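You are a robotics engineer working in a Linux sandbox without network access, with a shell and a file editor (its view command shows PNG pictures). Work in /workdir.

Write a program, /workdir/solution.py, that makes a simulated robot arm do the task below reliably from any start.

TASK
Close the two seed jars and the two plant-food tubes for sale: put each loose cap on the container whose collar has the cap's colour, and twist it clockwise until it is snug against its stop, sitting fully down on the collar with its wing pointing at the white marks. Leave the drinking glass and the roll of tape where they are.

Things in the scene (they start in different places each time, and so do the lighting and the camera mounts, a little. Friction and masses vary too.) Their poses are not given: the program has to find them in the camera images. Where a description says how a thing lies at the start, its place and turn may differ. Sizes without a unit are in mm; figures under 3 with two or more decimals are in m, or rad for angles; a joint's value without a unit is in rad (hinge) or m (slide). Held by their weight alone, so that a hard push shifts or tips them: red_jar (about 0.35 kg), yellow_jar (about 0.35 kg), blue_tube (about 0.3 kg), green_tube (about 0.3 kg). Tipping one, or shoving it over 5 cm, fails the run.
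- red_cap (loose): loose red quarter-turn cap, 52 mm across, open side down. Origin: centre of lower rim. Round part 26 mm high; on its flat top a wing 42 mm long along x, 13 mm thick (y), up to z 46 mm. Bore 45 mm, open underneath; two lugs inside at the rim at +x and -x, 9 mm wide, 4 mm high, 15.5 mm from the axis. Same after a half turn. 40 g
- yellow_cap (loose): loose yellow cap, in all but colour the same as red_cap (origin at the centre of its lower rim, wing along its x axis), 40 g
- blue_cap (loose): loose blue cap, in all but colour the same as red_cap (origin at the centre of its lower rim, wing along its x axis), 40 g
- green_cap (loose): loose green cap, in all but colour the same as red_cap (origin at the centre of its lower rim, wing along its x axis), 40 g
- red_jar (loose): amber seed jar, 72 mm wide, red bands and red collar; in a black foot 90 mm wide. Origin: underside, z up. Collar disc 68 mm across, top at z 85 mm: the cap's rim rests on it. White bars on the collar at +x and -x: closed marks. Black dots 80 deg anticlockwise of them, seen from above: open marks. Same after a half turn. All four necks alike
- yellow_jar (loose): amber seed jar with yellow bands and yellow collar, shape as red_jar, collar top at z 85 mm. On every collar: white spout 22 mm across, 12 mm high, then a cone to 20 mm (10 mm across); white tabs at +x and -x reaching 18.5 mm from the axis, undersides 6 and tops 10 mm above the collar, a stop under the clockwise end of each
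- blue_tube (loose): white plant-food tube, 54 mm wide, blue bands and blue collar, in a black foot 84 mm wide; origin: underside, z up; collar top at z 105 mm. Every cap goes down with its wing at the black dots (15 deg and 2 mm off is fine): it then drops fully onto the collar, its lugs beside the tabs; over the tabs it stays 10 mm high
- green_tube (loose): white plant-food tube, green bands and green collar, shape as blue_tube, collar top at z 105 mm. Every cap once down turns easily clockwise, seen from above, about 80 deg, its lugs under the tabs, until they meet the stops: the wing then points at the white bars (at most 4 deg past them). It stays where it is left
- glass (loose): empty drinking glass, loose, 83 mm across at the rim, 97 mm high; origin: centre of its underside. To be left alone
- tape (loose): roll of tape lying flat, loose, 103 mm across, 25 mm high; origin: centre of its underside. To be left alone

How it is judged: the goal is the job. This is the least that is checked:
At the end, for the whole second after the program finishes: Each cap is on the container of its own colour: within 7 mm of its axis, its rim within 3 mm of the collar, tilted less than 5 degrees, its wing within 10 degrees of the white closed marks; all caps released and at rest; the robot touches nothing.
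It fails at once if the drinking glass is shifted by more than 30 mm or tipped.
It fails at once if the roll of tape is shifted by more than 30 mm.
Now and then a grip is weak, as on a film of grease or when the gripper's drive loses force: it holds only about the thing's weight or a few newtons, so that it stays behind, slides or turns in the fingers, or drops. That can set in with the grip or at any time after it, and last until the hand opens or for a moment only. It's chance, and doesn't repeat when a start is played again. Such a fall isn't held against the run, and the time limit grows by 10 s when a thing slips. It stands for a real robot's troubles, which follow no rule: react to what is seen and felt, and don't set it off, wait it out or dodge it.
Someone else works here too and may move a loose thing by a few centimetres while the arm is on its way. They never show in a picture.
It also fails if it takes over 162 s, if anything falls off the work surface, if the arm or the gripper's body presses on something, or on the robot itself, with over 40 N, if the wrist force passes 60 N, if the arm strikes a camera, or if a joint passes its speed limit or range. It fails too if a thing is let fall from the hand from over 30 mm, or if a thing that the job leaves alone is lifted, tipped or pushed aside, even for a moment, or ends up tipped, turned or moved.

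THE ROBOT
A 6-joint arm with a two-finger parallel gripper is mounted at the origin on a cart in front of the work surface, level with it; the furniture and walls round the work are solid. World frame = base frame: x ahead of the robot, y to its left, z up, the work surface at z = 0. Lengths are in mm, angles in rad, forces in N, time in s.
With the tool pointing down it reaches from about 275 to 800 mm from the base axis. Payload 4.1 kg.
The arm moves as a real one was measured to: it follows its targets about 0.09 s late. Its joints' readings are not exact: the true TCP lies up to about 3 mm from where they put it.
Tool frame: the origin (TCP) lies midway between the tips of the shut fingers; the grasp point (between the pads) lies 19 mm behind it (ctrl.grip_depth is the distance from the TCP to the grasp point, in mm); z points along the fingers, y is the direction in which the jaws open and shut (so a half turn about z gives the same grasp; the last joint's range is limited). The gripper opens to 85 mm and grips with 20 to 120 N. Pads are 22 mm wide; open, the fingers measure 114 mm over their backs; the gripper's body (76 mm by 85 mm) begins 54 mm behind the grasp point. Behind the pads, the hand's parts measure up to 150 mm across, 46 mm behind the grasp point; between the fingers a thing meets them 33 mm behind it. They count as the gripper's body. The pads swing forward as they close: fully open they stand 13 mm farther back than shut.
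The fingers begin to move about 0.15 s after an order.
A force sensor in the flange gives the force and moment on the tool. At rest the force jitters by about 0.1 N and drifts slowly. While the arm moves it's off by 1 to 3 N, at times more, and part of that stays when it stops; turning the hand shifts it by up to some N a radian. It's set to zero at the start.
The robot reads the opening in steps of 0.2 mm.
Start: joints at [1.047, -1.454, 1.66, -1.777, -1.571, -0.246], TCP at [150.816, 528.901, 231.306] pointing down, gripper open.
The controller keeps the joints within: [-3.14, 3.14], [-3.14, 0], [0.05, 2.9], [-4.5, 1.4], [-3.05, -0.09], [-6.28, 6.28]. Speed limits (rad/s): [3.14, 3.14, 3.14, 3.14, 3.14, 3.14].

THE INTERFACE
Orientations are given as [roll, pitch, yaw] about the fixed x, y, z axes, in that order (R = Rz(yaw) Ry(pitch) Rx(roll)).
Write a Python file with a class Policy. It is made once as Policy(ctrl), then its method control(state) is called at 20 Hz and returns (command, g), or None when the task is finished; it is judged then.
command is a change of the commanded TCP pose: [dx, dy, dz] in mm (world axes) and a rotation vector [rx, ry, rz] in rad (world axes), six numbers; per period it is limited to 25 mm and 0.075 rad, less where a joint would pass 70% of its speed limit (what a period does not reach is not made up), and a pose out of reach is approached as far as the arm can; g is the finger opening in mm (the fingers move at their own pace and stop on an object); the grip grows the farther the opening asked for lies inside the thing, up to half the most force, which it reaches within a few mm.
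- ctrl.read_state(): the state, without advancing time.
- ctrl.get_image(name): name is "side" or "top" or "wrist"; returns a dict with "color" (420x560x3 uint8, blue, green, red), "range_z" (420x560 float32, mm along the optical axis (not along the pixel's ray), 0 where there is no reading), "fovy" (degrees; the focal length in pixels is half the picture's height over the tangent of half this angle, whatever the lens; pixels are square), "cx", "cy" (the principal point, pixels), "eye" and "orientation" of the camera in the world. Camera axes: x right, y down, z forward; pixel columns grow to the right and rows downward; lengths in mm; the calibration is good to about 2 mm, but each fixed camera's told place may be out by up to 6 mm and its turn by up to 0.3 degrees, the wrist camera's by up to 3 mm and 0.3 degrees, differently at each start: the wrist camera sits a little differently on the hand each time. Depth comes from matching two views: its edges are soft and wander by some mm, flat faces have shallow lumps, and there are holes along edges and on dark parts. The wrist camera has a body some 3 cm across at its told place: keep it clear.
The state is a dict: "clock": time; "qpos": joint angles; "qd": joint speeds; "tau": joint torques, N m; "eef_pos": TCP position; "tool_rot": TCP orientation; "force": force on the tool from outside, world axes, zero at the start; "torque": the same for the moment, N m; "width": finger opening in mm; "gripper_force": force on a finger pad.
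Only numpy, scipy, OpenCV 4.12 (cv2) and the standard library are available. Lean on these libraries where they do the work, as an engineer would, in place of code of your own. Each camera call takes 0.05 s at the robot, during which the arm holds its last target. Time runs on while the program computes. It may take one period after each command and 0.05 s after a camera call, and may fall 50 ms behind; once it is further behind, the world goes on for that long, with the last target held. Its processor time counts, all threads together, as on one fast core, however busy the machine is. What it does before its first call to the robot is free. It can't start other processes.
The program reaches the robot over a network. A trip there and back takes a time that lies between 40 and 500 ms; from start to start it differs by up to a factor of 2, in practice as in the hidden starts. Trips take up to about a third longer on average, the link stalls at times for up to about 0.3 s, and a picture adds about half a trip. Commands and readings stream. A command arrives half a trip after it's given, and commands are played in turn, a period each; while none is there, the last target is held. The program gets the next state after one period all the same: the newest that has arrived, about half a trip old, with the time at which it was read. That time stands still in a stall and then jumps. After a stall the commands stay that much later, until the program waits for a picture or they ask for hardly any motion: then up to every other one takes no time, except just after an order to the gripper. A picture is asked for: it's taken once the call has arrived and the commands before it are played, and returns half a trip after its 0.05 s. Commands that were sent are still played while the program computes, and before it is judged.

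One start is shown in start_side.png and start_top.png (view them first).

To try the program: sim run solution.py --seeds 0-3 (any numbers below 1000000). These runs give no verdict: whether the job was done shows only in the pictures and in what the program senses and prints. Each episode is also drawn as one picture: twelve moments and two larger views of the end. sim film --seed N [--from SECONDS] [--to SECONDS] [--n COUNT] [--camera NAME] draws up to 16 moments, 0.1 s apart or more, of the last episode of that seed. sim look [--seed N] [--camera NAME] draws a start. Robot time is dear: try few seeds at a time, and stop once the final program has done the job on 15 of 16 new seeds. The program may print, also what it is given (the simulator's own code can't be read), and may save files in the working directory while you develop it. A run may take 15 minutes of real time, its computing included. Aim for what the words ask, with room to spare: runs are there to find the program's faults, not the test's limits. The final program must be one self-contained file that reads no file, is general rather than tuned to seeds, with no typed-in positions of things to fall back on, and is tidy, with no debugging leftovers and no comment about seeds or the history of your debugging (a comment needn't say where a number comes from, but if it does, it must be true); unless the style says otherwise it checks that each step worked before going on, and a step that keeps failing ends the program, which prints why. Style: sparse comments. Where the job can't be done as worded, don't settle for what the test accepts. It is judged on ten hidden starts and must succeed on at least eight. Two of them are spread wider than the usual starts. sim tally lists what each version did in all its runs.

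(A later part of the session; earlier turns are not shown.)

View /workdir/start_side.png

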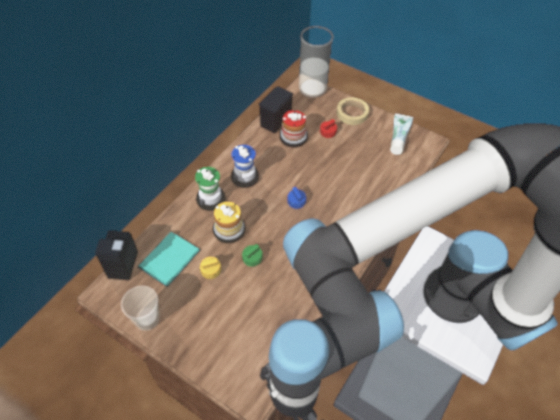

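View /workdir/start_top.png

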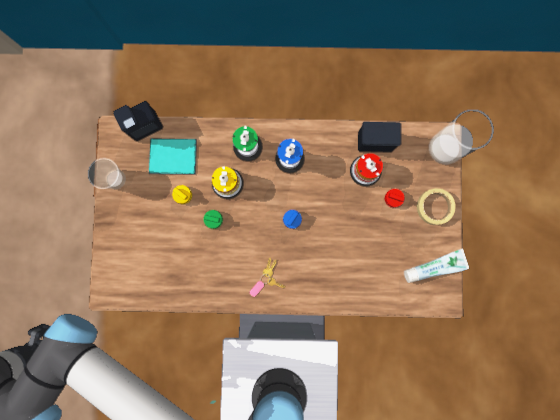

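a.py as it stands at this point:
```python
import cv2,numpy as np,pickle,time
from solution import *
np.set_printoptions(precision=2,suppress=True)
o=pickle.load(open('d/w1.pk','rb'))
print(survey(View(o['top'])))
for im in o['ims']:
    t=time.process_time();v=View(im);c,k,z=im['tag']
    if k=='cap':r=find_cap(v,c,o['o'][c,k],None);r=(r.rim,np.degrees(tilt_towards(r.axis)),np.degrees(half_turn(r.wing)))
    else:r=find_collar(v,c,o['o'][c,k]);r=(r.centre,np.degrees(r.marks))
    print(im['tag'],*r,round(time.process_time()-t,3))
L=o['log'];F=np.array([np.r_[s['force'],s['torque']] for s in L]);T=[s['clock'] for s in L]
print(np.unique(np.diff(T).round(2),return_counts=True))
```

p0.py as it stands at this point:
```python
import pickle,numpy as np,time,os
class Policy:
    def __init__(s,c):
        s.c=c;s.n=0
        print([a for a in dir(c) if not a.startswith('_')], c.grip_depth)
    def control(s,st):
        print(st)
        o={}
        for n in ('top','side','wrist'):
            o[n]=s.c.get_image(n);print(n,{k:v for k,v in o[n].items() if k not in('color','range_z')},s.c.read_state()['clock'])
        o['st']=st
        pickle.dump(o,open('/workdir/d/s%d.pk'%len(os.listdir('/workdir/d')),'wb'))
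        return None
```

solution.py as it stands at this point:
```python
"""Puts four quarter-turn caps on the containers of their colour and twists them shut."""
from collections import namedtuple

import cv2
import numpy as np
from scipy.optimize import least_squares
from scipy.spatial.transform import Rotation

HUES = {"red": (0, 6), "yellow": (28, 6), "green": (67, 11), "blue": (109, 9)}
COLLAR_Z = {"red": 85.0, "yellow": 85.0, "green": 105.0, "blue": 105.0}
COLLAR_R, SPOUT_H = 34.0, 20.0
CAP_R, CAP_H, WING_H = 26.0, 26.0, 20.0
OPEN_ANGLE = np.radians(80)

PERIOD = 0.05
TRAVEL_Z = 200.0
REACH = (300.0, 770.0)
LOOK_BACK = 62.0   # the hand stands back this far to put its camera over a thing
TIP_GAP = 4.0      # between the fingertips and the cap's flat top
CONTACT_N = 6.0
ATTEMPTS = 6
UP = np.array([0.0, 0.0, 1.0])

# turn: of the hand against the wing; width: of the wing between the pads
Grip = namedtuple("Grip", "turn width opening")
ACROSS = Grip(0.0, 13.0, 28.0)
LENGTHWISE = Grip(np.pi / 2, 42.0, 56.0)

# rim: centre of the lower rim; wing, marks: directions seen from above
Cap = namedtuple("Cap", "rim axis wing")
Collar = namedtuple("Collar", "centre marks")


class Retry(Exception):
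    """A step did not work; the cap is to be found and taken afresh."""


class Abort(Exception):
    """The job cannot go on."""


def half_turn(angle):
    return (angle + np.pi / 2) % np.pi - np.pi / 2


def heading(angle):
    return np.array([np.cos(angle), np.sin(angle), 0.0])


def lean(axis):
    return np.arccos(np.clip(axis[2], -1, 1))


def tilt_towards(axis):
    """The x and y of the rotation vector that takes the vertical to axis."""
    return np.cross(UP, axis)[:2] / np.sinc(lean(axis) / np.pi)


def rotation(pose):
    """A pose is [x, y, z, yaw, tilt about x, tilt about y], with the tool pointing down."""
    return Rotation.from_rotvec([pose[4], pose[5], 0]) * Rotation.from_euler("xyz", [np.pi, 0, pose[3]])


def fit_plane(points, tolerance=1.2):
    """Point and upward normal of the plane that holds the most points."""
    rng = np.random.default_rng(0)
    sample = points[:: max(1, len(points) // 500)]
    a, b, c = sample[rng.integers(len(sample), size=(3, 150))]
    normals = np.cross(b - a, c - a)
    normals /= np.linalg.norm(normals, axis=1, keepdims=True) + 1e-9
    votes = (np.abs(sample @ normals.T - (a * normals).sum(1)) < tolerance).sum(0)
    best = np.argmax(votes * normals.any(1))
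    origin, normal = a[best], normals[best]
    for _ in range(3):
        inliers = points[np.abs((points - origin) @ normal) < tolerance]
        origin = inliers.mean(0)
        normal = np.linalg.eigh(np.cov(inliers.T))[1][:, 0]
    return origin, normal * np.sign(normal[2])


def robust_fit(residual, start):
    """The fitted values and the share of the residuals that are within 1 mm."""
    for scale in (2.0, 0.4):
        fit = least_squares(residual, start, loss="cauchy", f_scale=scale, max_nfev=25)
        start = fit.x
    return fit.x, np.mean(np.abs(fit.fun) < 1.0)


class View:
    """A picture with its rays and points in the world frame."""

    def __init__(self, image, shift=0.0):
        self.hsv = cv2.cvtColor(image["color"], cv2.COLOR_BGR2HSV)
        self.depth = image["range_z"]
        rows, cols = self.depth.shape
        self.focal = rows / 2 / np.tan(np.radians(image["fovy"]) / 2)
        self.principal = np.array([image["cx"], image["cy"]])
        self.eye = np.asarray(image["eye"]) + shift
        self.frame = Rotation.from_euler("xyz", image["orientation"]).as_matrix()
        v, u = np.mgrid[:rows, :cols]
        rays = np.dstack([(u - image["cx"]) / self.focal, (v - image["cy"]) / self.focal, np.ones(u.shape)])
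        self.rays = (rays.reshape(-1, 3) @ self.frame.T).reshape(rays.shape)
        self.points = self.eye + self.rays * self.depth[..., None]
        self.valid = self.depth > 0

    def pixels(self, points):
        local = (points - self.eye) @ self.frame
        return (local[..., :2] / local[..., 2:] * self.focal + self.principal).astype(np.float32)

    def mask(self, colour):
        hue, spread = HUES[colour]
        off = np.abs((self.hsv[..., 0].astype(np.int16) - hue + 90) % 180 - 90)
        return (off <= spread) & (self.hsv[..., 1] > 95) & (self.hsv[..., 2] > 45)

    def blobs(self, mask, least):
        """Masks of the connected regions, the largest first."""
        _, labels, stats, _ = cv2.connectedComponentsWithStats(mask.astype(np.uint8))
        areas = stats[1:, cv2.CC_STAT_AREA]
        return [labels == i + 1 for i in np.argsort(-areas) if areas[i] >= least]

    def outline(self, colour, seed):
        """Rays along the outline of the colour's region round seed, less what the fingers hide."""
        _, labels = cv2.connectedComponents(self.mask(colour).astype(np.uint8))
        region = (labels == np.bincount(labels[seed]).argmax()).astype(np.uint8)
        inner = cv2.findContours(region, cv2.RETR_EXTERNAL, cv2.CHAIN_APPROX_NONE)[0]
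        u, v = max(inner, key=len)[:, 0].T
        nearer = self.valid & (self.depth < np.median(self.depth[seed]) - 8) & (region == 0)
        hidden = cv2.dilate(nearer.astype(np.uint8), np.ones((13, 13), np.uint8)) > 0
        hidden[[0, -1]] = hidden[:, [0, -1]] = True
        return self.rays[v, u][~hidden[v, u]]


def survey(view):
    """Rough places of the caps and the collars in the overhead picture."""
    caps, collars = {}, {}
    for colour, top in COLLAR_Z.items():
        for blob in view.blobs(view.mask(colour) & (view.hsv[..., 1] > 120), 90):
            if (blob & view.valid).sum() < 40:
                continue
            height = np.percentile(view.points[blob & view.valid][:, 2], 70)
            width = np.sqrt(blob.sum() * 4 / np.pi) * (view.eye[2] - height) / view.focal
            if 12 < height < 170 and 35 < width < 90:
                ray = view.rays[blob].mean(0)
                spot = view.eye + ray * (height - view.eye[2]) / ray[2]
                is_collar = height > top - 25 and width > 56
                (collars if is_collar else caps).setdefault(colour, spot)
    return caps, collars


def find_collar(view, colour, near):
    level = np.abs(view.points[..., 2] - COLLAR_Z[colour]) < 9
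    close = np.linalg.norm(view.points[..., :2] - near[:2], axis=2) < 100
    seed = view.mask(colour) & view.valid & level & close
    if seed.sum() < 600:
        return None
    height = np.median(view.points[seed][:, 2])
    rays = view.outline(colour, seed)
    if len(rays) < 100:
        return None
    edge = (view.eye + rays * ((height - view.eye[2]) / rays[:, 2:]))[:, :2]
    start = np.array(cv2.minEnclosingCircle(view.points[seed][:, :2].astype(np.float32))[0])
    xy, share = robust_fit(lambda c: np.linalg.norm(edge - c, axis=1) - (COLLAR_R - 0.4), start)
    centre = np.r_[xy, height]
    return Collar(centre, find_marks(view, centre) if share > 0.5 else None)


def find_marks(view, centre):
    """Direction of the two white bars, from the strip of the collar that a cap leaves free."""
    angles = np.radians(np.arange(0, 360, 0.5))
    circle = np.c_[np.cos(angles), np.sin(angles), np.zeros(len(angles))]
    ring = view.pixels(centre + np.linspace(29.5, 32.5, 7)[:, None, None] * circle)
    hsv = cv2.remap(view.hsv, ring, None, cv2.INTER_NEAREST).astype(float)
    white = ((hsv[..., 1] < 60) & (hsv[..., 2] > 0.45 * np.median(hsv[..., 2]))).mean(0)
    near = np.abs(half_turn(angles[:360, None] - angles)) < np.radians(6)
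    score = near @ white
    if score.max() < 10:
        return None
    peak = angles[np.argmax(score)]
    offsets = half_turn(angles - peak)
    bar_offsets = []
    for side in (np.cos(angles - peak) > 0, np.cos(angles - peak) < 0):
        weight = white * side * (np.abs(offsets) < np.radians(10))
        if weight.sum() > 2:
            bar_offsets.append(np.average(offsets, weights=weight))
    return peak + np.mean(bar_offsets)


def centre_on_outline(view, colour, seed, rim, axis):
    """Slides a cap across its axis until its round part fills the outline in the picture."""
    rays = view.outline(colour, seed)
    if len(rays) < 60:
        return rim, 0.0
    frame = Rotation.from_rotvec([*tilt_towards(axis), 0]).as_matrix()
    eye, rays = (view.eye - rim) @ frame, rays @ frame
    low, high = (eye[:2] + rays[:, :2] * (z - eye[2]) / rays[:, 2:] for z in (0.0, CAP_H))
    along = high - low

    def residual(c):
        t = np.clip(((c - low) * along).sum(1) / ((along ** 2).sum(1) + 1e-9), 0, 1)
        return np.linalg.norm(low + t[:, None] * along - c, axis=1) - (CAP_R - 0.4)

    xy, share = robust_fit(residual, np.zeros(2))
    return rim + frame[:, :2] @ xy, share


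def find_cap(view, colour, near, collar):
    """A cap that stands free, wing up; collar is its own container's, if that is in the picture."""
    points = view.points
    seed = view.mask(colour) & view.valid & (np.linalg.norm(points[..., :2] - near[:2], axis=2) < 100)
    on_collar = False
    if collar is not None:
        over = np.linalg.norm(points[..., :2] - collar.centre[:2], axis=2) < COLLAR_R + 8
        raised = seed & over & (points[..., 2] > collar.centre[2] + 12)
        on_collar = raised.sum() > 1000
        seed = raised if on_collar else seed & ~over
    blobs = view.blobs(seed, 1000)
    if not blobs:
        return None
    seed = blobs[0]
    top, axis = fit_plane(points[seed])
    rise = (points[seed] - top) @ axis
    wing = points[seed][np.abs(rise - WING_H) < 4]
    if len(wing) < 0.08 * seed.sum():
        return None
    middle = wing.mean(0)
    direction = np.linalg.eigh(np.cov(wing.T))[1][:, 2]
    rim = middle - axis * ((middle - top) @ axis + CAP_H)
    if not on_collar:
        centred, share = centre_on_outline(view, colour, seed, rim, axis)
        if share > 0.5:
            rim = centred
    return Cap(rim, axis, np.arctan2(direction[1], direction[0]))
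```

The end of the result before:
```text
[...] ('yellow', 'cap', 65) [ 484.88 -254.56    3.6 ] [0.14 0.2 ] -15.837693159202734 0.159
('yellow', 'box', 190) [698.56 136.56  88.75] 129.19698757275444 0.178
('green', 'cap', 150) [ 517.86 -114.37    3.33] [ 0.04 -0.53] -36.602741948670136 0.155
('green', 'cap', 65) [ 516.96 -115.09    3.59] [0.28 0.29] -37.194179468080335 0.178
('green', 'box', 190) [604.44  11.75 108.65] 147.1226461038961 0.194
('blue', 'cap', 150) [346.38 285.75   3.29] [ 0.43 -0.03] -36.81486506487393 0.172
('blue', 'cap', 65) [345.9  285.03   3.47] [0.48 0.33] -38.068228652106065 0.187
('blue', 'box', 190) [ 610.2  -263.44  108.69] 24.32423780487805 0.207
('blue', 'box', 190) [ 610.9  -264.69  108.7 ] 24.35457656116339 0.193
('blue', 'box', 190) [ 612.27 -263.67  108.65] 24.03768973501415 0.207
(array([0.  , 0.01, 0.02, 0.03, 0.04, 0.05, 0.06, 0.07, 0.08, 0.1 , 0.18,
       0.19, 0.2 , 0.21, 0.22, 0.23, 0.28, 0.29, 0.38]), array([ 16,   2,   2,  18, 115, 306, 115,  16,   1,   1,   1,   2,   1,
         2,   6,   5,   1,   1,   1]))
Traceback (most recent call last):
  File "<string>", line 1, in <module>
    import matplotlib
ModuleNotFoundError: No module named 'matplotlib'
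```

```bash
cd /workdir; cat > a.py <<'E'
import cv2,numpy as np,pickle,time
from solution import *
np.set_printoptions(precision=2,suppress=True,linewidth=200)
o=pickle.load(open('d/w1.pk','rb'))
ims=[]
for im in o['ims']:
    v=View(im);m=v.valid&(abs(v.points[...,2]-3.5)<5);p,n=fit_plane(v.points[m],1.5)
    print(im['tag'],p,np.degrees(tilt_towards(n)))
    r=(v.points-p)@n;r[~m]=0
    ims.append(cv2.applyColorMap(np.clip(cv2.blur(r,(5,5))*80+128,0,255).astype('u1'),cv2.COLORMAP_TURBO))
cv2.imwrite('m.png',np.vstack([np.hstack(ims[:3]),np.hstack(ims[3:6])]))
out=[]
for i in range(1,7):
    a=cv2.imread('pics/look_%d.png'%i);h=cv2.cvtColor(a,cv2.COLOR_BGR2HSV);v=View(dict(o['top'],color=a))
    z=a//4
    for c,k in zip(HUES,((0,0,255),(0,255,255),(0,255,0),(255,0,0))):
        z[v.mask(c)]=k
        print(i,c,[ (int(b.sum()),np.percentile(h[b],[5,50,95],axis=0).T.astype(int).tolist()) for b in v.blobs(v.mask(c),120) if b.sum()<1500])
    out.append(z)
cv2.imwrite('m2.png',np.vstack([np.hstack(out[:3]),np.hstack(out[3:6])]))
E
python3 a.py
```

View /workdir/m.png

View /workdir/m2.png

```text
('red', 'cap', 150) [489.57 120.63   3.14] [ 0.37 -0.06]
('red', 'cap', 65) [565.86 128.76   3.5 ] [ 0.37 -0.07]
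('red', 'box', 190) [ 636.26 -104.18    3.34] [ 0.3  -0.09]
('yellow', 'cap', 150) [ 442.24 -259.87    3.21] [ 0.23 -0.1 ]
('yellow', 'cap', 65) [ 511.14 -265.49    3.49] [ 0.23 -0.1 ]
('yellow', 'box', 190) [636.97 106.89   3.18] [ 0.36 -0.08]
('green', 'cap', 150) [ 465.77 -132.29    3.11] [ 0.28 -0.09]
('green', 'cap', 65) [ 540.16 -126.61    3.45] [ 0.28 -0.09]
('green', 'box', 190) [536.   -17.67   3.  ] [ 0.33 -0.08]
('blue', 'cap', 150) [332.89 262.76   3.04] [ 0.4  -0.02]
('blue', 'cap', 65) [376.61 260.41   3.25] [ 0.4  -0.01]
('blue', 'box', 190) [ 551.22 -266.82    3.22] [ 0.24 -0.11]
('blue', 'box', 190) [ 560.55 -299.53    3.44] [-0.08  0.08]
('blue', 'box', 190) [ 618.61 -240.75    3.2 ] [-0.25 -0.26]
1 red [(418, [[2, 3, 5], [145, 226, 232], [167, 243, 243]]), (314, [[2, 3, 4], [193, 236, 244], [155, 237, 242]])]
1 yellow [(451, [[24, 29, 30], [125, 245, 245], [158, 246, 246]]), (314, [[22, 24, 25], [96, 98, 105], [141, 233, 236]]), (313, [[24, 29, 30], [203, 245, 245], [149, 245, 246]])]
1 green [(416, [[63, 68, 69], [118, 196, 200], [142, 192, 195]]), (277, [[63, 68, 68], [148, 189, 199], [113, 193, 200]])]
1 blue [(441, [[106, 107, 109], [117, 194, 198], [146, 233, 234]]), (287, [[106, 107, 111], [139, 193, 205], [146, 229, 235]])]
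2 red [(389, [[1, 2, 4], [147, 224, 233], [150, 234, 236]]), (286, [[1, 2, 4], [172, 206, 221], [120, 228, 241]])]
2 yellow [(407, [[24, 29, 29], [158, 245, 245], [166, 246, 247]]), (302, [[24, 29, 30], [163, 245, 245], [116, 245, 247]])]
2 green [(393, [[66, 69, 69], [119, 192, 198], [137, 192, 197]]), (283, [[64, 69, 69], [149, 186, 196], [112, 184, 202]])]
2 blue [(436, [[100, 101, 102], [96, 100, 102], [112, 183, 221]]), (426, [[108, 108, 111], [128, 188, 194], [132, 234, 237]]), (390, [[100, 101, 102], [96, 98, 102], [110, 146, 221]]), (283, [[108, 109, 111], [149, 198, 207], [127, 222, 234]])]
3 red [(416, [[1, 1, 5], [136, 194, 203], [182, 241, 243]]), (301, [[1, 1, 4], [167, 189, 213], [160, 240, 244]])]
3 yellow [(409, [[23, 29, 30], [141, 199, 225], [212, 247, 247]]), (289, [[24, 29, 29], [180, 213, 245], [186, 246, 247]])]
3 green [(390, [[66, 69, 70], [118, 175, 186], [149, 219, 224]]), (275, [[62, 70, 70], [122, 159, 185], [173, 226, 233]])]
3 blue [(960, [[101, 102, 103], [98, 102, 106], [101, 176, 225]]), (615, [[102, 102, 103], [96, 99, 106], [102, 115, 219]]), (399, [[107, 108, 110], [119, 175, 186], [154, 232, 237]]), (280, [[106, 107, 111], [136, 163, 193], [159, 235, 242]])]
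4 red [(416, [[1, 2, 4], [129, 204, 214], [182, 242, 242]]), (292, [[1, 2, 4], [174, 184, 217], [200, 241, 242]])]
4 yellow [(437, [[26, 30, 30], [133, 244, 244], [176, 241, 241]]), (307, [[25, 30, 30], [192, 244, 244], [149, 238, 241]])]
4 green [(393, [[67, 70, 70], [124, 192, 197], [165, 220, 222]]), (289, [[65, 70, 70], [152, 189, 201], [118, 214, 223]])]
4 blue [(784, [[100, 101, 102], [96, 102, 106], [81, 151, 223]]), (417, [[100, 101, 102], [97, 101, 106], [87, 108, 220]]), (405, [[105, 105, 110], [126, 194, 200], [175, 243, 243]]), (286, [[104, 105, 109], [143, 180, 206], [184, 242, 243]])]
5 red [(402, [[1, 2, 4], [133, 202, 212], [174, 239, 239]]), (284, [[1, 2, 4], [184, 200, 229], [163, 237, 239]])]
5 yellow [(409, [[24, 30, 30], [147, 244, 244], [151, 238, 238]]), (294, [[24, 30, 30], [182, 244, 244], [134, 233, 238]])]
5 green [(386, [[66, 69, 70], [119, 171, 181], [170, 229, 233]]), (266, [[64, 69, 70], [131, 164, 190], [162, 229, 237]])]
5 blue [(437, [[100, 101, 101], [96, 98, 100], [121, 186, 220]]), (398, [[106, 106, 111], [123, 184, 192], [162, 242, 242]]), (362, [[100, 101, 101], [96, 98, 100], [119, 181, 215]]), (281, [[106, 107, 111], [136, 187, 204], [139, 237, 242]])]
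6 red [(408, [[1, 2, 5], [129, 186, 193], [154, 225, 226]]), (282, [[2, 2, 4], [159, 183, 204], [153, 224, 226]])]
6 yellow [(412, [[24, 29, 30], [126, 198, 213], [161, 223, 223]]), (298, [[24, 29, 30], [173, 231, 244], [143, 220, 224]])]
6 green [(377, [[64, 67, 68], [114, 160, 163], [156, 202, 206]]), (268, [[59, 67, 68], [117, 154, 159], [129, 199, 209]])]
6 blue [(967, [[101, 102, 103], [101, 107, 111], [86, 171, 223]]), (656, [[101, 102, 103], [97, 106, 110], [100, 164, 222]]), (455, [[100, 100, 100], [198, 207, 210], [57, 58, 58]]), (407, [[102, 102, 103], [100, 107, 111], [76, 147, 217]]), (393, [[109, 109, 113], [117, 163, 167], [173, 224, 225]]), (267, [[109, 110, 113], [128, 165, 172], [161, 220, 225]]), (266, [[100, 100, 100], [196, 201, 209], [54, 55, 56]]), (220, [[100, 100, 100], [199, 203, 210], [57, 58, 59]]), (170, [[100, 100, 100], [193, 203, 207], [53, 58, 59]]), (161, [[100, 100, 100], [197, 206, 210], [56, 57, 58]]), (135, [[100, 100, 100], [199, 207, 210], [58, 58, 59]]), (127, [[100, 100, 100], [194, 203, 207], [58, 59, 59]])]
```

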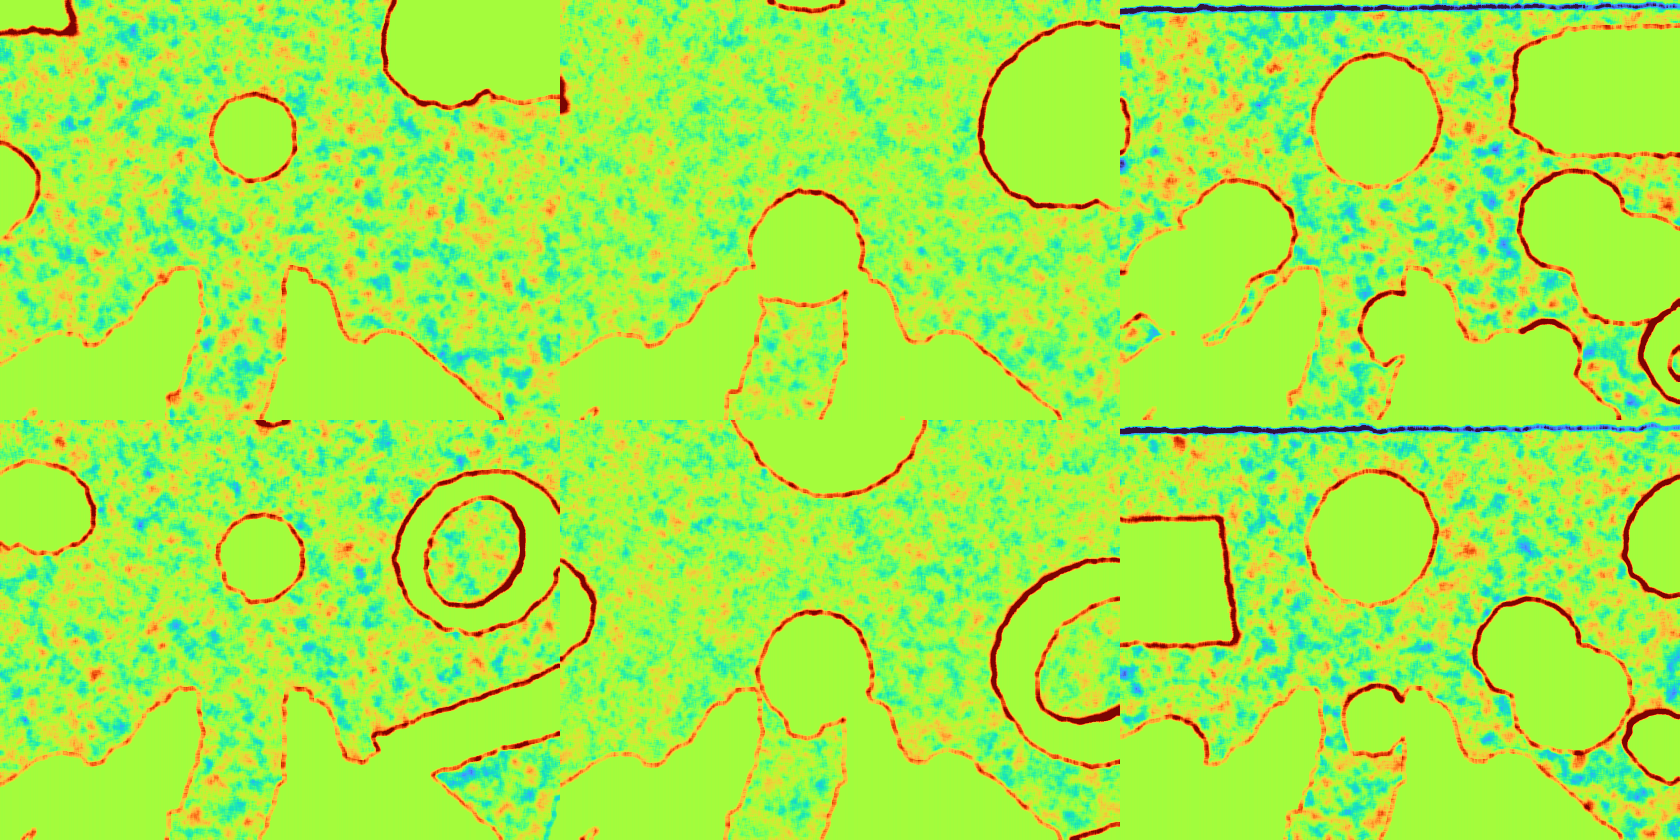

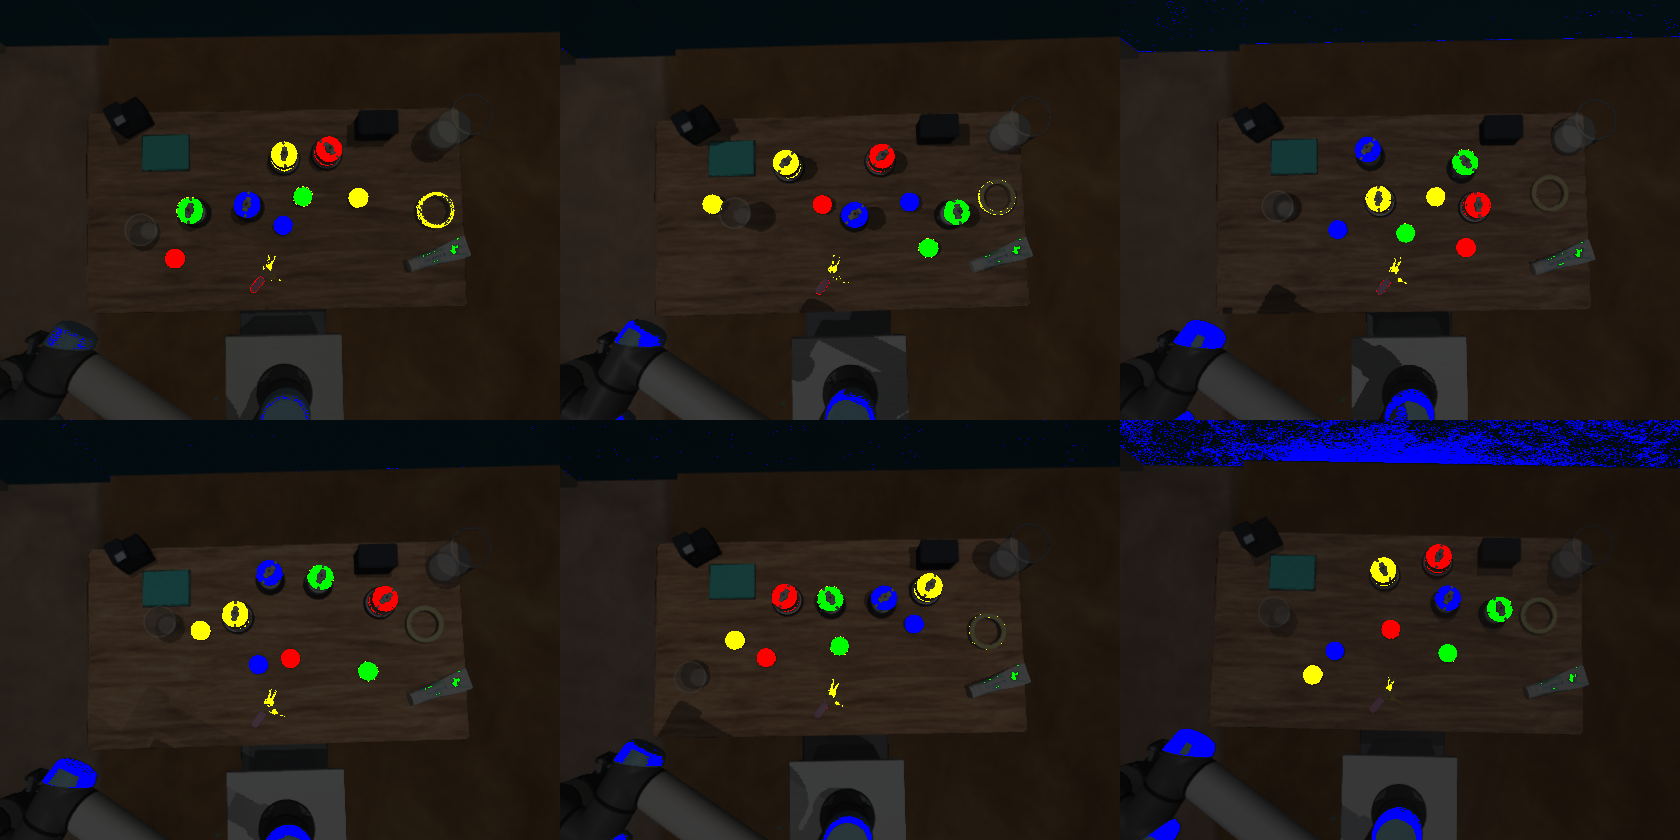

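```bash
cd /workdir; python3 - <<'E'
s=open('solution.py').read()
s=s.replace('''HUES = {"red": (0, 6), "yellow": (28, 6), "green": (67, 11), "blue": (109, 9)}''','''HUES = {"red": (0, 5), "yellow": (30, 4), "green": (67, 11), "blue": (110, 8)}''')
s=s.replace("LOOK_BACK = 62.0   # the hand stands back this far to put its camera over a thing\nTIP_GAP = 4.0      #","LOOK_BACK = 20.0  # of a thing looked at, behind the camera's plumb line\nTIP_GAP = 4.0  #")
a=s.index("    def __init__(self, image, shift");b=s.index("    def pixels")
s=s[:a]+'''    def __init__(self, image, shift=0.0):
        self.hsv = cv2.cvtColor(image["color"], cv2.COLOR_BGR2HSV)
        self.depth = image["range_z"]
        self.valid = self.depth > 0
        self.focal = len(self.depth) / 2 / np.tan(np.radians(image["fovy"]) / 2)
        self.principal = np.array([image["cx"], image["cy"]])
        self.eye = np.asarray(image["eye"]) + shift
        self.frame = Rotation.from_euler("xyz", image["orientation"]).as_matrix()
        self.table = 0.0
        self.unproject()

    def unproject(self):
        rows, cols = self.depth.shape
        u = (np.arange(cols) - self.principal[0]) / self.focal
        v = (np.arange(rows) - self.principal[1]) / self.focal
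        right, down, forward = self.frame.T
        self.rays = np.float32(u[:, None] * right) + np.float32(v[:, None, None] * down + forward)
        self.points = np.float32(self.eye) + self.rays * self.depth[..., None]

    def level(self):
        """Corrects the camera's turn so that the work surface is horizontal."""
        points = self.points[::4, ::4][self.valid[::4, ::4]]
        points = points[np.abs(points[:, 2]) < 9].astype(float)
        if len(points) > 1500:
            origin, normal = fit_plane(points)
            self.table = self.eye[2] - (self.eye - origin) @ normal
            self.frame = tilt_matrix(normal).T @ self.frame
            self.unproject()
        return self

    def within(self, spot, radius):
        return np.hypot(self.points[..., 0] - spot[0], self.points[..., 1] - spot[1]) < radius

'''+s[b:]
s=s.replace('''def rotation(pose):''','''def tilt_matrix(axis):
    return Rotation.from_rotvec([*tilt_towards(axis), 0]).as_matrix()


def rotation(pose):''')
s=s.replace("frame = Rotation.from_rotvec([*tilt_towards(axis), 0]).as_matrix()\n    eye","frame = tilt_matrix(axis)\n    eye")
s=s.replace("(self.hsv[..., 1] > 95)","(self.hsv[..., 1] > 80)")
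s=s.replace('''        for blob in view.blobs(view.mask(colour) & (view.hsv[..., 1] > 120), 90):
''','''        mask = (view.mask(colour) & (view.hsv[..., 1] > 115)).astype(np.uint8)
        for blob in view.blobs(cv2.morphologyEx(mask, cv2.MORPH_CLOSE, np.ones((5, 5), np.uint8)), 90):
''')
s=s.replace('''    close = np.linalg.norm(view.points[..., :2] - near[:2], axis=2) < 100
    seed = view.mask(colour) & view.valid & level & close
''','''    seed = view.mask(colour) & view.valid & level & view.within(near, 100)
''')
s=s.replace("(np.linalg.norm(points[..., :2] - near[:2], axis=2) < 100)","view.within(near, 100)")
s=s.replace("np.linalg.norm(points[..., :2] - collar.centre[:2], axis=2) < COLLAR_R + 8","view.within(collar.centre, COLLAR_R + 8)")
s=s.replace("    rng = np.random.default_rng(0)\n","    rng = np.random.default_rng(0)\n    points = points.astype(float)\n").replace("< 9].astype(float)","< 9]")
s=s.replace("middle = wing.mean(0)","middle = wing.mean(0, dtype=float)")
s+='''

def find_held_cap(view, colour, pose, grip):
    """The cap between the fingers, or None if it cannot be made out."""
    frame = rotation(pose).as_matrix()
    local = (view.points - pose[:3]) @ frame
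    seed = view.mask(colour) & view.valid & (np.abs(local - [0, 0, 5]).max(2) < 40)
    flat = seed & (local[..., 2] > -6)
    if flat.sum() < 1000:
        return None
    top, axis = fit_plane(view.points[flat], 0.8)
    if axis @ frame[:, 2] > -np.cos(np.radians(30)):
        return None
    rim = pose[:3] - axis * ((pose[:3] - top) @ axis + CAP_H)
    rim, share = centre_on_outline(view, colour, seed, rim, axis)
    return Cap(rim, axis, pose[3] - grip.turn) if share > 0.5 else None


def is_seated(cap, collar):
    if collar is None:
        return False
    offset = cap.rim - collar.centre
    return np.hypot(*offset[:2]) < 7 and abs(offset[2]) < 2.5 and lean(cap.axis) < np.radians(4)


def turn_left(cap, collar):
    """How far a seated cap still has to turn clockwise to point at the white marks."""
    return half_turn(cap.wing - collar.marks - np.pi / 3) + np.pi / 3


def grasp_pose(cap, yaw, height):
    return np.r_[cap.rim + cap.axis * (CAP_H + height), yaw, tilt_towards(cap.axis)]


def clearance(pose, grip, obstacles, camera):
    """Least sideways distance from the open hand and its camera to the obstacle points."""
    x, y, z = ((obstacles - pose[:3]) @ rotation(pose).as_matrix()).T
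    back = 5 - z
    half = grip.opening / 2
    half_y = np.interp(back, [0, 35, 50, 90], [half + 12, half + 20, half + 33, 62 + 0.3 * half])
    half_x = np.interp(back, [70, 80], [18, 38])
    hand = np.hypot(np.maximum(np.abs(x) - half_x, 0), np.maximum(np.abs(y) - half_y, 0))
    lens = np.hypot(x - camera[0], y - camera[1]) - 25
    return min(hand[back > 0].min(initial=99), lens[back > -camera[2] - 30].min(initial=99))


class Policy:
    def __init__(self, ctrl):
        self.ctrl = ctrl
        self.state = None
        self.pose = None
        self.home = None
        self.opening = ACROSS.opening
        self.grip = None
        self.camera = None  # in the tool frame, as told
        self.camera_error = np.zeros(3)
        self.caps, self.collars = {}, {}
        self.closed = []
        self.steps = self.run()

    def control(self, state):
        self.state = state
        try:
            return next(self.steps, None)
        except Abort as reason:
            print("Stopped:", reason)
            return None

    # Motion. Each step is a generator of commands, one per period.

    def command(self, pose):
        turn = (rotation(pose) * rotation(self.pose).inv()).as_rotvec()
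        change = np.r_[pose[:3] - self.pose[:3], turn]
        self.pose = pose
        yield change, self.opening

    def wait(self, seconds):
        for _ in range(round(seconds / PERIOD)):
            yield np.zeros(6), self.opening

    def follow(self, path, seconds):
        """Runs along path(0..1), easing in and out."""
        count = int(np.ceil(max(seconds, 0.25) / PERIOD))
        for t in np.arange(1, count + 1) / count:
            yield from self.command(path(t * t * (3 - 2 * t)))

    def move(self, goal, speed=400.0):
        """Moves round the base axis rather than straight, which keeps the path within reach."""
        start, end = (np.r_[np.hypot(*p[:2]), np.arctan2(p[1], p[0]), p[2:]] for p in (self.pose, goal))
        span = end - start
        length = np.linalg.norm([span[0], span[1] * max(start[0], end[0]), span[2]])
        turn = max(np.linalg.norm(span[3:]) / 1.4, abs(span[3] - span[1]) / 1.9, abs(span[1]) / 1.2)

        def path(t):
            radius, bearing, *rest = start + t * span
            return np.r_[radius * heading(bearing)[:2], rest]

        yield from self.follow(path, max(1.5 * length / speed, 1.5 * turn, np.sqrt(6 * length / 1500)))

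    def rise(self):
        if self.pose[2] < TRAVEL_Z - 1:
            yield from self.move(np.r_[self.pose[:2], TRAVEL_Z, self.pose[3:]])

    def settle(self):
        """Waits until the arm's readings have caught up with the commands."""
        for _ in range(25):
            yield from self.wait(PERIOD)
            if np.linalg.norm(self.state["eef_pos"] - self.pose[:3]) < 0.3 and np.abs(self.state["qd"]).max() < 0.02:
                return
        self.adopt_reading()

    def adopt_reading(self):
        """Takes the pose that the arm reports as the commanded one."""
        turn = Rotation.from_euler("xyz", self.state["tool_rot"])
        yaw = self.state["qpos"][0] - self.state["qpos"][5]
        tilt = tilt_towards(-turn.as_matrix()[:, 2])
        rest = turn * rotation(np.r_[0, 0, 0, yaw, tilt]).inv()
        self.pose = np.r_[self.state["eef_pos"], yaw + rest.as_rotvec()[2], tilt]

    def feel_towards(self, goal, lead, unloaded):
        """Creeps to the point goal, never more than lead ahead of the arm; True if it met something."""
        way = goal - self.pose[:3]
        way /= np.linalg.norm(way)
        for _ in range(200):
            force = self.state["force"] - unloaded
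            if -force @ way > CONTACT_N or np.linalg.norm(force) > 2 * CONTACT_N:
                yield from self.command(np.r_[self.state["eef_pos"], self.pose[3:]])
                return True
            if (goal - self.state["eef_pos"]) @ way < 0.3:
                return False
            ahead = (self.pose[:3] - self.state["eef_pos"]) @ way
            step = np.clip(min(lead - ahead, (goal - self.pose[:3]) @ way), 0, lead / 4)
            yield from self.command(np.r_[self.pose[:3] + step * way, self.pose[3:]])
        return True

    def set_opening(self, opening):
        self.opening = opening
        yield from self.wait(0.4)
        widths = []
        while len(widths) < 30:
            clock = self.state["clock"]
            yield from self.wait(PERIOD)
            if self.state["clock"] > clock:
                widths.append(self.state["width"])
            if len(widths) >= 4 and np.ptp(widths[-4:]) < 0.3:
                break

    def yaw_cost(self, yaw, spot):
        """Prefers a short turn that leaves the last joint near the middle of its range."""
        last_joint = np.arctan2(spot[1], spot[0]) - yaw
        return abs(yaw - self.pose[3]) + 5 * max(0.0, abs(last_joint) - 3.0)

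    def yaws(self, direction):
        """The nearest yaws that lie along direction."""
        return self.pose[3] + half_turn(direction - self.pose[3]) + np.pi * np.array([0, -1, 1])

    # Looking

    def picture(self):
        yield from self.settle()
        return View(self.ctrl.get_image("wrist"), rotation(self.pose).apply(self.camera_error)).level()

    def look_at(self, spot, yaw=None):
        yaw = self.pose[3] if yaw is None else yaw
        offset = np.array([self.camera[0] - LOOK_BACK, self.camera[1], 0])
        for turn in np.radians([0, 30, -30, 60, -60, 90, -90, 135, -135, 180]):
            pose = np.r_[0, 0, TRAVEL_Z, yaw + turn, 0, 0]
            pose[:2] = (spot - rotation(pose).apply(offset))[:2]
            if REACH[0] < np.hypot(*pose[:2]) < REACH[1]:
                break
        else:
            raise Abort(f"the place {spot[:2].round()} is out of reach")
        yield from self.rise()
        yield from self.move(pose)
        return (yield from self.picture())

    def look_from_above(self):
        """Finds the open containers and their caps with the arm out of the overhead picture."""
        if np.linalg.norm(self.pose[:3] - self.home[:3]) > 1:
            yield from self.rise()
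            yield from self.move(self.home)
        for _ in range(3):
            yield from self.settle()
            caps, collars = survey(View(self.ctrl.get_image("top")))
            self.collars.update(collars)
            if len(self.collars) == len(HUES):
                # A cap that shows nowhere else may lie on its own collar.
                self.caps = {**self.collars, **caps}
                return
        raise Abort(f"no container seen for {sorted(set(HUES) - set(self.collars))}")

    def locate_collar(self, colour, yaw=None):
        for _ in range(3):
            view = yield from self.look_at(self.collars[colour], yaw)
            collar = find_collar(view, colour, self.collars[colour])
            if collar is None:
                yield from self.look_from_above()
                continue
            moved = np.linalg.norm((collar.centre - self.collars[colour])[:2])
            self.collars[colour] = collar.centre
            if moved < 15 and collar.marks is not None:
                return view, collar
        raise Abort(f"the {colour} collar and its marks cannot be made out")

    def find_cap_and_collar(self, view, colour):
        collar = None
        if np.linalg.norm((self.caps[colour] - self.collars[colour])[:2]) < 170:
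            collar = find_collar(view, colour, self.collars[colour])
        return find_cap(view, colour, self.caps[colour], collar), collar

    def locate_cap(self, colour):
        for _ in range(4):
            view = yield from self.look_at(self.caps[colour])
            cap, collar = self.find_cap_and_collar(view, colour)
            if cap is None:
                yield from self.look_from_above()
                continue
            moved = np.linalg.norm((cap.rim - self.caps[colour])[:2])
            self.caps[colour] = cap.rim
            if moved < 15:
                return view, cap, collar
        raise Abort(f"the {colour} cap is not to be found lying wing up")

    def calibrate(self, colour):
        """Finds where the camera sits on the hand from two views of a collar, the hand turned between."""
        _, first = yield from self.locate_collar(colour)
        for _ in range(3):
            before = rotation(self.pose).as_matrix()
            turn = np.radians(100) * np.sign(np.arctan2(self.pose[1], self.pose[0]) - self.pose[3] + 1e-6)
            view, second = yield from self.locate_collar(colour, self.pose[3] + turn)
            change = (before - rotation(self.pose).as_matrix())[:2, :2]
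            error = np.linalg.lstsq(change, (second.centre - first.centre)[:2], rcond=None)[0]
            if np.linalg.norm(error) < 6:
                # The error in height is shared between the camera's mount and the arm.
                self.camera_error = np.r_[error, view.table / 2]
                return
            first = second
        raise Abort("the wrist camera's views do not agree")

    # The job

    def choose_grasp(self, view, cap):
        obstacles = view.points[view.valid & ~view.within(cap.rim, CAP_R + 5)][::3]
        obstacles = obstacles[obstacles[:, 2] < TRAVEL_Z - 25]
        ring = CAP_R * np.array([heading(a) for a in np.linspace(0, 2 * np.pi, 24)]) + (CAP_H + WING_H) * UP
        obstacles = np.vstack([obstacles] + [self.collars[c] + ring for c in self.closed])
        options = []
        for grip in (ACROSS, LENGTHWISE):
            for yaw in self.yaws(cap.wing + grip.turn):
                room = clearance(grasp_pose(cap, yaw, TIP_GAP), grip, obstacles, self.camera)
                cost = self.yaw_cost(yaw, cap.rim) + 8 * (grip is LENGTHWISE) + 4 * max(0, 10 - room)
                options.append((cost, room, yaw, grip))
        _, room, yaw, grip = min(options)
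        if room <= 0:
            raise Retry("there is no room for the hand round the cap")
        return yaw, grip

    def grasp(self, colour, view, cap):
        if lean(cap.axis) > np.radians(40):
            raise Retry("the cap lies too steeply to be gripped")
        if lean(cap.axis) < np.radians(3):
            cap = cap._replace(axis=UP)
        yaw, grip = self.choose_grasp(view, cap)
        self.opening = grip.opening
        above = grasp_pose(cap, yaw, WING_H + 10)
        yield from self.move(np.r_[above[:2], TRAVEL_Z, above[3:]])
        yield from self.move(above, 300)

        seen, _ = self.find_cap_and_collar((yield from self.picture()), colour)
        if seen is not None:
            self.caps[colour] = seen.rim
        if seen is None or np.linalg.norm(seen.rim - cap.rim) > 5 or abs(half_turn(seen.wing - cap.wing)) > 0.2:
            raise Retry("the cap has moved")
        unloaded = self.state["force"]
        if (yield from self.feel_towards(grasp_pose(cap, yaw, TIP_GAP)[:3], 7.0, unloaded)):
            raise Retry("the fingers met something on the way down")
        yield from self.set_opening(0.0)
        self.grip = grip
        if not self.is_holding():
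            yield from self.release()
            raise Retry("the fingers did not close on the wing")
        return cap

    def is_holding(self):
        return abs(self.state["width"] - self.grip.width) < 3

    def release(self):
        yield from self.set_opening(self.grip.opening)
        self.grip = None

    def put_back(self, picked_at):
        """Sets down whatever is still between the fingers where it was picked up."""
        yield from self.rise()
        if self.state["width"] > 3:
            yield from self.move(np.r_[picked_at[:2], TRAVEL_Z, picked_at[3:]])
            yield from self.move(picked_at + np.r_[30 * UP, 0, 0, 0], 300)
            yield from self.settle()
            yield from self.feel_towards(picked_at[:3], 3.0, self.state["force"])
        yield from self.release()

    def seat(self, colour):
        """Lowers the held cap onto its collar, wing at the open marks; returns both, or None."""
        view, collar = yield from self.locate_collar(colour)
        held = find_held_cap(view, colour, self.pose, self.grip) if self.is_holding() else None
        if held is None:
            raise Retry("the cap has slipped")
        to_tool = rotation(self.pose).inv()
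        rim, axis = to_tool.apply(held.rim - self.pose[:3]), to_tool.apply(held.axis)
        if lean(held.axis) < np.radians(1.5):
            axis = -UP

        def placing(yaw, centre):
            tilt = -tilt_towards(rotation(np.r_[0, 0, 0, yaw, 0, 0]).apply(axis))
            pose = np.r_[0, 0, 0, yaw, tilt]
            pose[:3] = centre - rotation(pose).apply(rim)
            return pose

        yaw = min(self.yaws(collar.marks + OPEN_ANGLE + self.grip.turn),
                  key=lambda y: self.yaw_cost(y, collar.centre) + self.yaw_cost(y - OPEN_ANGLE, collar.centre) / 4)
        above = placing(yaw, collar.centre + (SPOUT_H + 5) * UP)
        yield from self.move(np.r_[above[:2], max(above[2], TRAVEL_Z - 15), above[3:]])
        yield from self.move(above, 200)
        if not collar_in_place((yield from self.picture()), colour, collar):
            return None
        if not self.is_holding():
            raise Retry("the cap has slipped")

        unloaded = self.state["force"]
        down = placing(yaw, collar.centre)[:3]
        for height, lead in ((13.0, 6.0), (-3.0, 2.0)):
            if (yield from self.feel_towards(down + height * UP, lead, unloaded)):
                break
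        if self.pose[2] - down[2] > 2.0:
            return None
        yield from self.move(self.pose + np.r_[0.5 * UP, 0, 0, 0])
        return Cap(self.pose[:3] + rotation(self.pose).apply(rim), UP, yaw - self.grip.turn), collar

    def twist(self, cap, collar):
        """Turns the seated cap about its own axis until the stop is felt."""
        start = self.pose.copy()

        def turned(angle):
            turn = Rotation.from_rotvec(-angle * UP)
            position = cap.rim + turn.apply(start[:3] - cap.rim)
            return np.r_[position, start[3] - angle, turn.apply([*start[4:], 0])[:2]]

        left = turn_left(cap, collar)
        free = max(0.0, left - np.radians(8))
        yield from self.follow(lambda t: turned(t * free), 1.5 * free / 1.2)
        yield from self.settle()
        for angle in np.arange(free, left + np.radians(10), np.radians(0.7)):
            yield from self.command(turned(angle))
        yield from self.settle()

    def carry_and_seat(self, colour):
        picked_at = self.pose.copy()
        try:
            for _ in range(3):
                yield from self.rise()
                if not self.is_holding():
                    raise Retry("the cap has slipped")
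                seated = yield from self.seat(colour)
                if seated:
                    return seated
            raise Retry("the cap does not go down on the collar")
        except Retry:
            yield from self.put_back(picked_at)
            raise

    def close(self, colour):
        for attempt in range(ATTEMPTS + 1):
            view, cap, collar = yield from self.locate_cap(colour)
            seated = is_seated(cap, collar) and collar.marks is not None
            if seated and turn_left(cap, collar) < np.radians(3):
                self.closed.append(colour)
                print(f"{colour}: closed")
                return
            if attempt == ATTEMPTS:
                break
            try:
                cap = yield from self.grasp(colour, view, cap)
                if not seated:
                    cap, collar = yield from self.carry_and_seat(colour)
                yield from self.twist(cap, collar)
                yield from self.release()
                self.caps[colour] = collar.centre
            except Retry as reason:
                print(f"{colour}: {reason}")
        raise Abort(f"the {colour} cap is still not closed after {ATTEMPTS} attempts")

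    def run(self):
        self.adopt_reading()
        self.home = self.pose.copy()
        self.camera = rotation(self.pose).inv().apply(self.ctrl.get_image("wrist")["eye"] - self.pose[:3])
        yield from self.look_from_above()
        yield from self.calibrate(max(self.collars, key=lambda c: self.collars[c][1]))
        while len(self.closed) < len(HUES):
            waiting = [c for c in HUES if c not in self.closed]
            yield from self.close(min(waiting, key=lambda c: np.linalg.norm((self.caps[c] - self.pose[:3])[:2])))
        print("All four caps are closed.")
'''
s=s.replace('''def is_seated(''','''def collar_in_place(view, colour, collar):
    """Whether the part of the collar that shows beside the held cap is where it was."""
    top = view.mask(colour) & view.valid & (np.abs(view.points[..., 2] - collar.centre[2]) < 2)
    return top.sum() > 300 and view.within(collar.centre, COLLAR_R + 3)[top].mean() > 0.9


def is_seated(''')
open('solution.py','w').write(s)
E
cat > wrap.py <<'E'

import pickle as _pk, os as _os, time as _time
np.set_printoptions(precision=2,suppress=True,linewidth=200)
_L=dict(log=[],ims=[],ev=[]);_P=[None]
def _say(*a):
    p=_P[0];t=p.state['clock'];_L['ev'].append((t,a[0]));print('%.1f'%t,*a)
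class _C:
    def __init__(s,c):s.c=c
    def get_image(s,n):
        im=s.c.get_image(n);p=_P[0];_L['ims'].append(dict(im,name=n,t=p.state['clock'],pose=p.pose.copy(),err=p.camera_error.copy()));return im
    def read_state(s):return s.c.read_state()
_fh=find_held_cap
def find_held_cap(v,c,pose,g):
    r=_fh(v,c,pose,g);_say('held',len(_L['ims'])-1,r and (rotation(pose).inv().apply(r.rim-pose[:3]),np.degrees(tilt_towards(r.axis))),_P[0].state['width'],round(_P[0].state['gripper_force']));return r
_Base=Policy
class Policy(_Base):
    def __init__(s,c):
        super().__init__(_C(c));_P[0]=s
    def control(s,st):
        try:r=super().control(st)
        except Exception:
            s.dump();raise
        _L['log'].append(dict(st,pose=s.pose.copy(),g=s.opening))
        if r is None or (st['clock']>158 and not _L.get('d')):_L['d']=1;s.dump()
        return r
    def dump(s):
        f='/workdir/d/r%d.pk'%len(_os.listdir('/workdir/d'));_pk.dump(_L,open(f,'wb'));print(f)
    def calibrate(s,c):
        yield from super().calibrate(c);_say('cal',s.camera,s.camera_error)
    def locate_cap(s,c):
        v,cap,col=r=yield from super().locate_cap(c)
        if col is not None and np.hypot(*(cap.rim-col.centre)[:2])<40:_say('ON',c,len(_L['ims'])-1,cap.rim-col.centre,'lean %.1f'%np.degrees(lean(cap.axis)),col.marks is not None and 'left %.1f'%np.degrees(turn_left(cap,col)),'shift',col.centre-s.collars[c],col.marks is not None and 'spun %.1f'%np.degrees(half_turn(col.marks-getattr(s,'m0',0))))
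        else:_say('cap',c,len(_L['ims'])-1,cap.rim,'lean %.1f'%np.degrees(lean(cap.axis)))
        return r
    def choose_grasp(s,v,cap):
        global clearance
        o=clearance;R=[]
        def cl(*a):R.append(o(*a));return R[-1]
        clearance=cl
        try:r=super().choose_grasp(v,cap)
        finally:clearance=o
        if min(R)<15:_say('room',np.array(R),r[1].width)
        return r
    def seat(s,c):
        r=yield from super().seat(c)
        _say('seat',r and r[0].rim-r[1].centre);return r
    def twist(s,cap,col):
        s.m0=col.marks;_L['ev'].append((s.state['clock'],('tw',s.pose[3]-turn_left(cap,col))));r=yield from super().twist(cap,col);_L['ev'].append((s.state['clock'],'twend'));return r
E
cat > go.sh <<'E'
cat solution.py wrap.py $2 > dev.py; sim run dev.py --seeds $1
E
sh go.sh 0
```

```text
seed 0: ran (95.39 s, 0.07 s of it while the program computed)
  peaks (forces smoothed over 0.04 s; joint_speed as a share of its limit): {'wrist_N': 14.8, 'joint_speed': 0.47}
  printed:
    5.9 cal [  76.5    15.37 -144.67] [ 1.13 -0.96  1.65]
    7.1 cap red 4 [544.78 138.59   1.5 ] lean 0.2
    7.1 room [2.92 2.41 2.41 0.   0.   0.  ] 13.0
    13.1 held 6 (array([-0.37,  0.58, 30.16]), array([-0.6 ,  0.09])) 11.39 61
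    18.5 seat [ 0.18 -0.06  0.51]
    23.9 ON red 8 [ 0.34 -0.38  0.11] lean 0.2 left -0.9 shift [0.45 0.34 0.02] spun -7.5
    red: closed
    25.4 cap green 9 [ 518.49 -114.62    1.11] lean 0.9
    25.4 room [ 15.95 -19.31 -19.31   0.     0.     0.  ] 13.0
    31.3 held 11 (array([-0.68,  0.49, 29.28]), array([0.27, 0.76])) 11.39 61
    36.3 seat [0.05 0.   0.98]
    41.6 ON green 13 [ 0.95 -0.81  0.1 ] lean 0.1 left -2.0 shift [0.2  0.31 0.04] spun -7.2
    green: closed
    43.5 cap blue 14 [347.48 284.71   1.11] lean 0.4
    43.5 room [17.86 -1.31 -1.31  1.6   1.6   1.6 ] 13.0
    51.1 held 16 (array([-1.13,  0.4 , 29.23]), array([0.45, 0.64])) 12.750000000000002 6
    55.5 seat [ 0.   0.  -2.5]
    60.8 ON blue 18 [-1.47 -0.43 -0.07] lean 0.2 left -2.9 shift [-1.02 -0.62 -0.06] spun -7.0
    blue: closed
    71.3 cap yellow 21 [ 484.92 -253.09    1.45] lean 1.3
    71.3 room [ 0.    0.    0.   21.14 -4.55 -4.55] 42.0
    yellow: the cap has moved
    74.9 cap yellow 23 [ 485.37 -252.95    1.46] lean 0.5
    74.9 room [ 9.68  9.85  9.85 21.25 15.56 15.56] 13.0
    yellow: the cap has moved
    79.8 cap yellow 25 [ 486.2  -253.43    1.56] lean 0.8
    79.8 room [ 9.24 -8.67 -8.67  0.    0.    0.  ] 13.0
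    yellow: the cap has moved
    83.2 cap yellow 27 [ 486.19 -253.68    1.48] lean 0.4
    83.2 room [10.14 -9.99 -9.99  0.    0.    0.  ] 13.0
    yellow: the cap has moved
    86.7 cap yellow 29 [ 486.31 -253.59    1.49] lean 0.2
    86.7 room [  9.83 -11.07 -11.07   0.     0.     0.  ] 13.0
    yellow: the cap has moved
    90.1 cap yellow 31 [ 485.93 -253.41    1.55] lean 1.0
    90.1 room [ 9.35 -7.06 -7.06  0.    0.    0.  ] 13.0
    yellow: the cap has moved
    93.8 cap yellow 33 [ 485.81 -253.75    1.5 ] lean 0.9
    Stopped: the yellow cap is still not closed after 6 attempts
    /workdir/d/r2.pk
seed 0 drawn, picture: /workdir/pics/film_3_0.png
1 run
```

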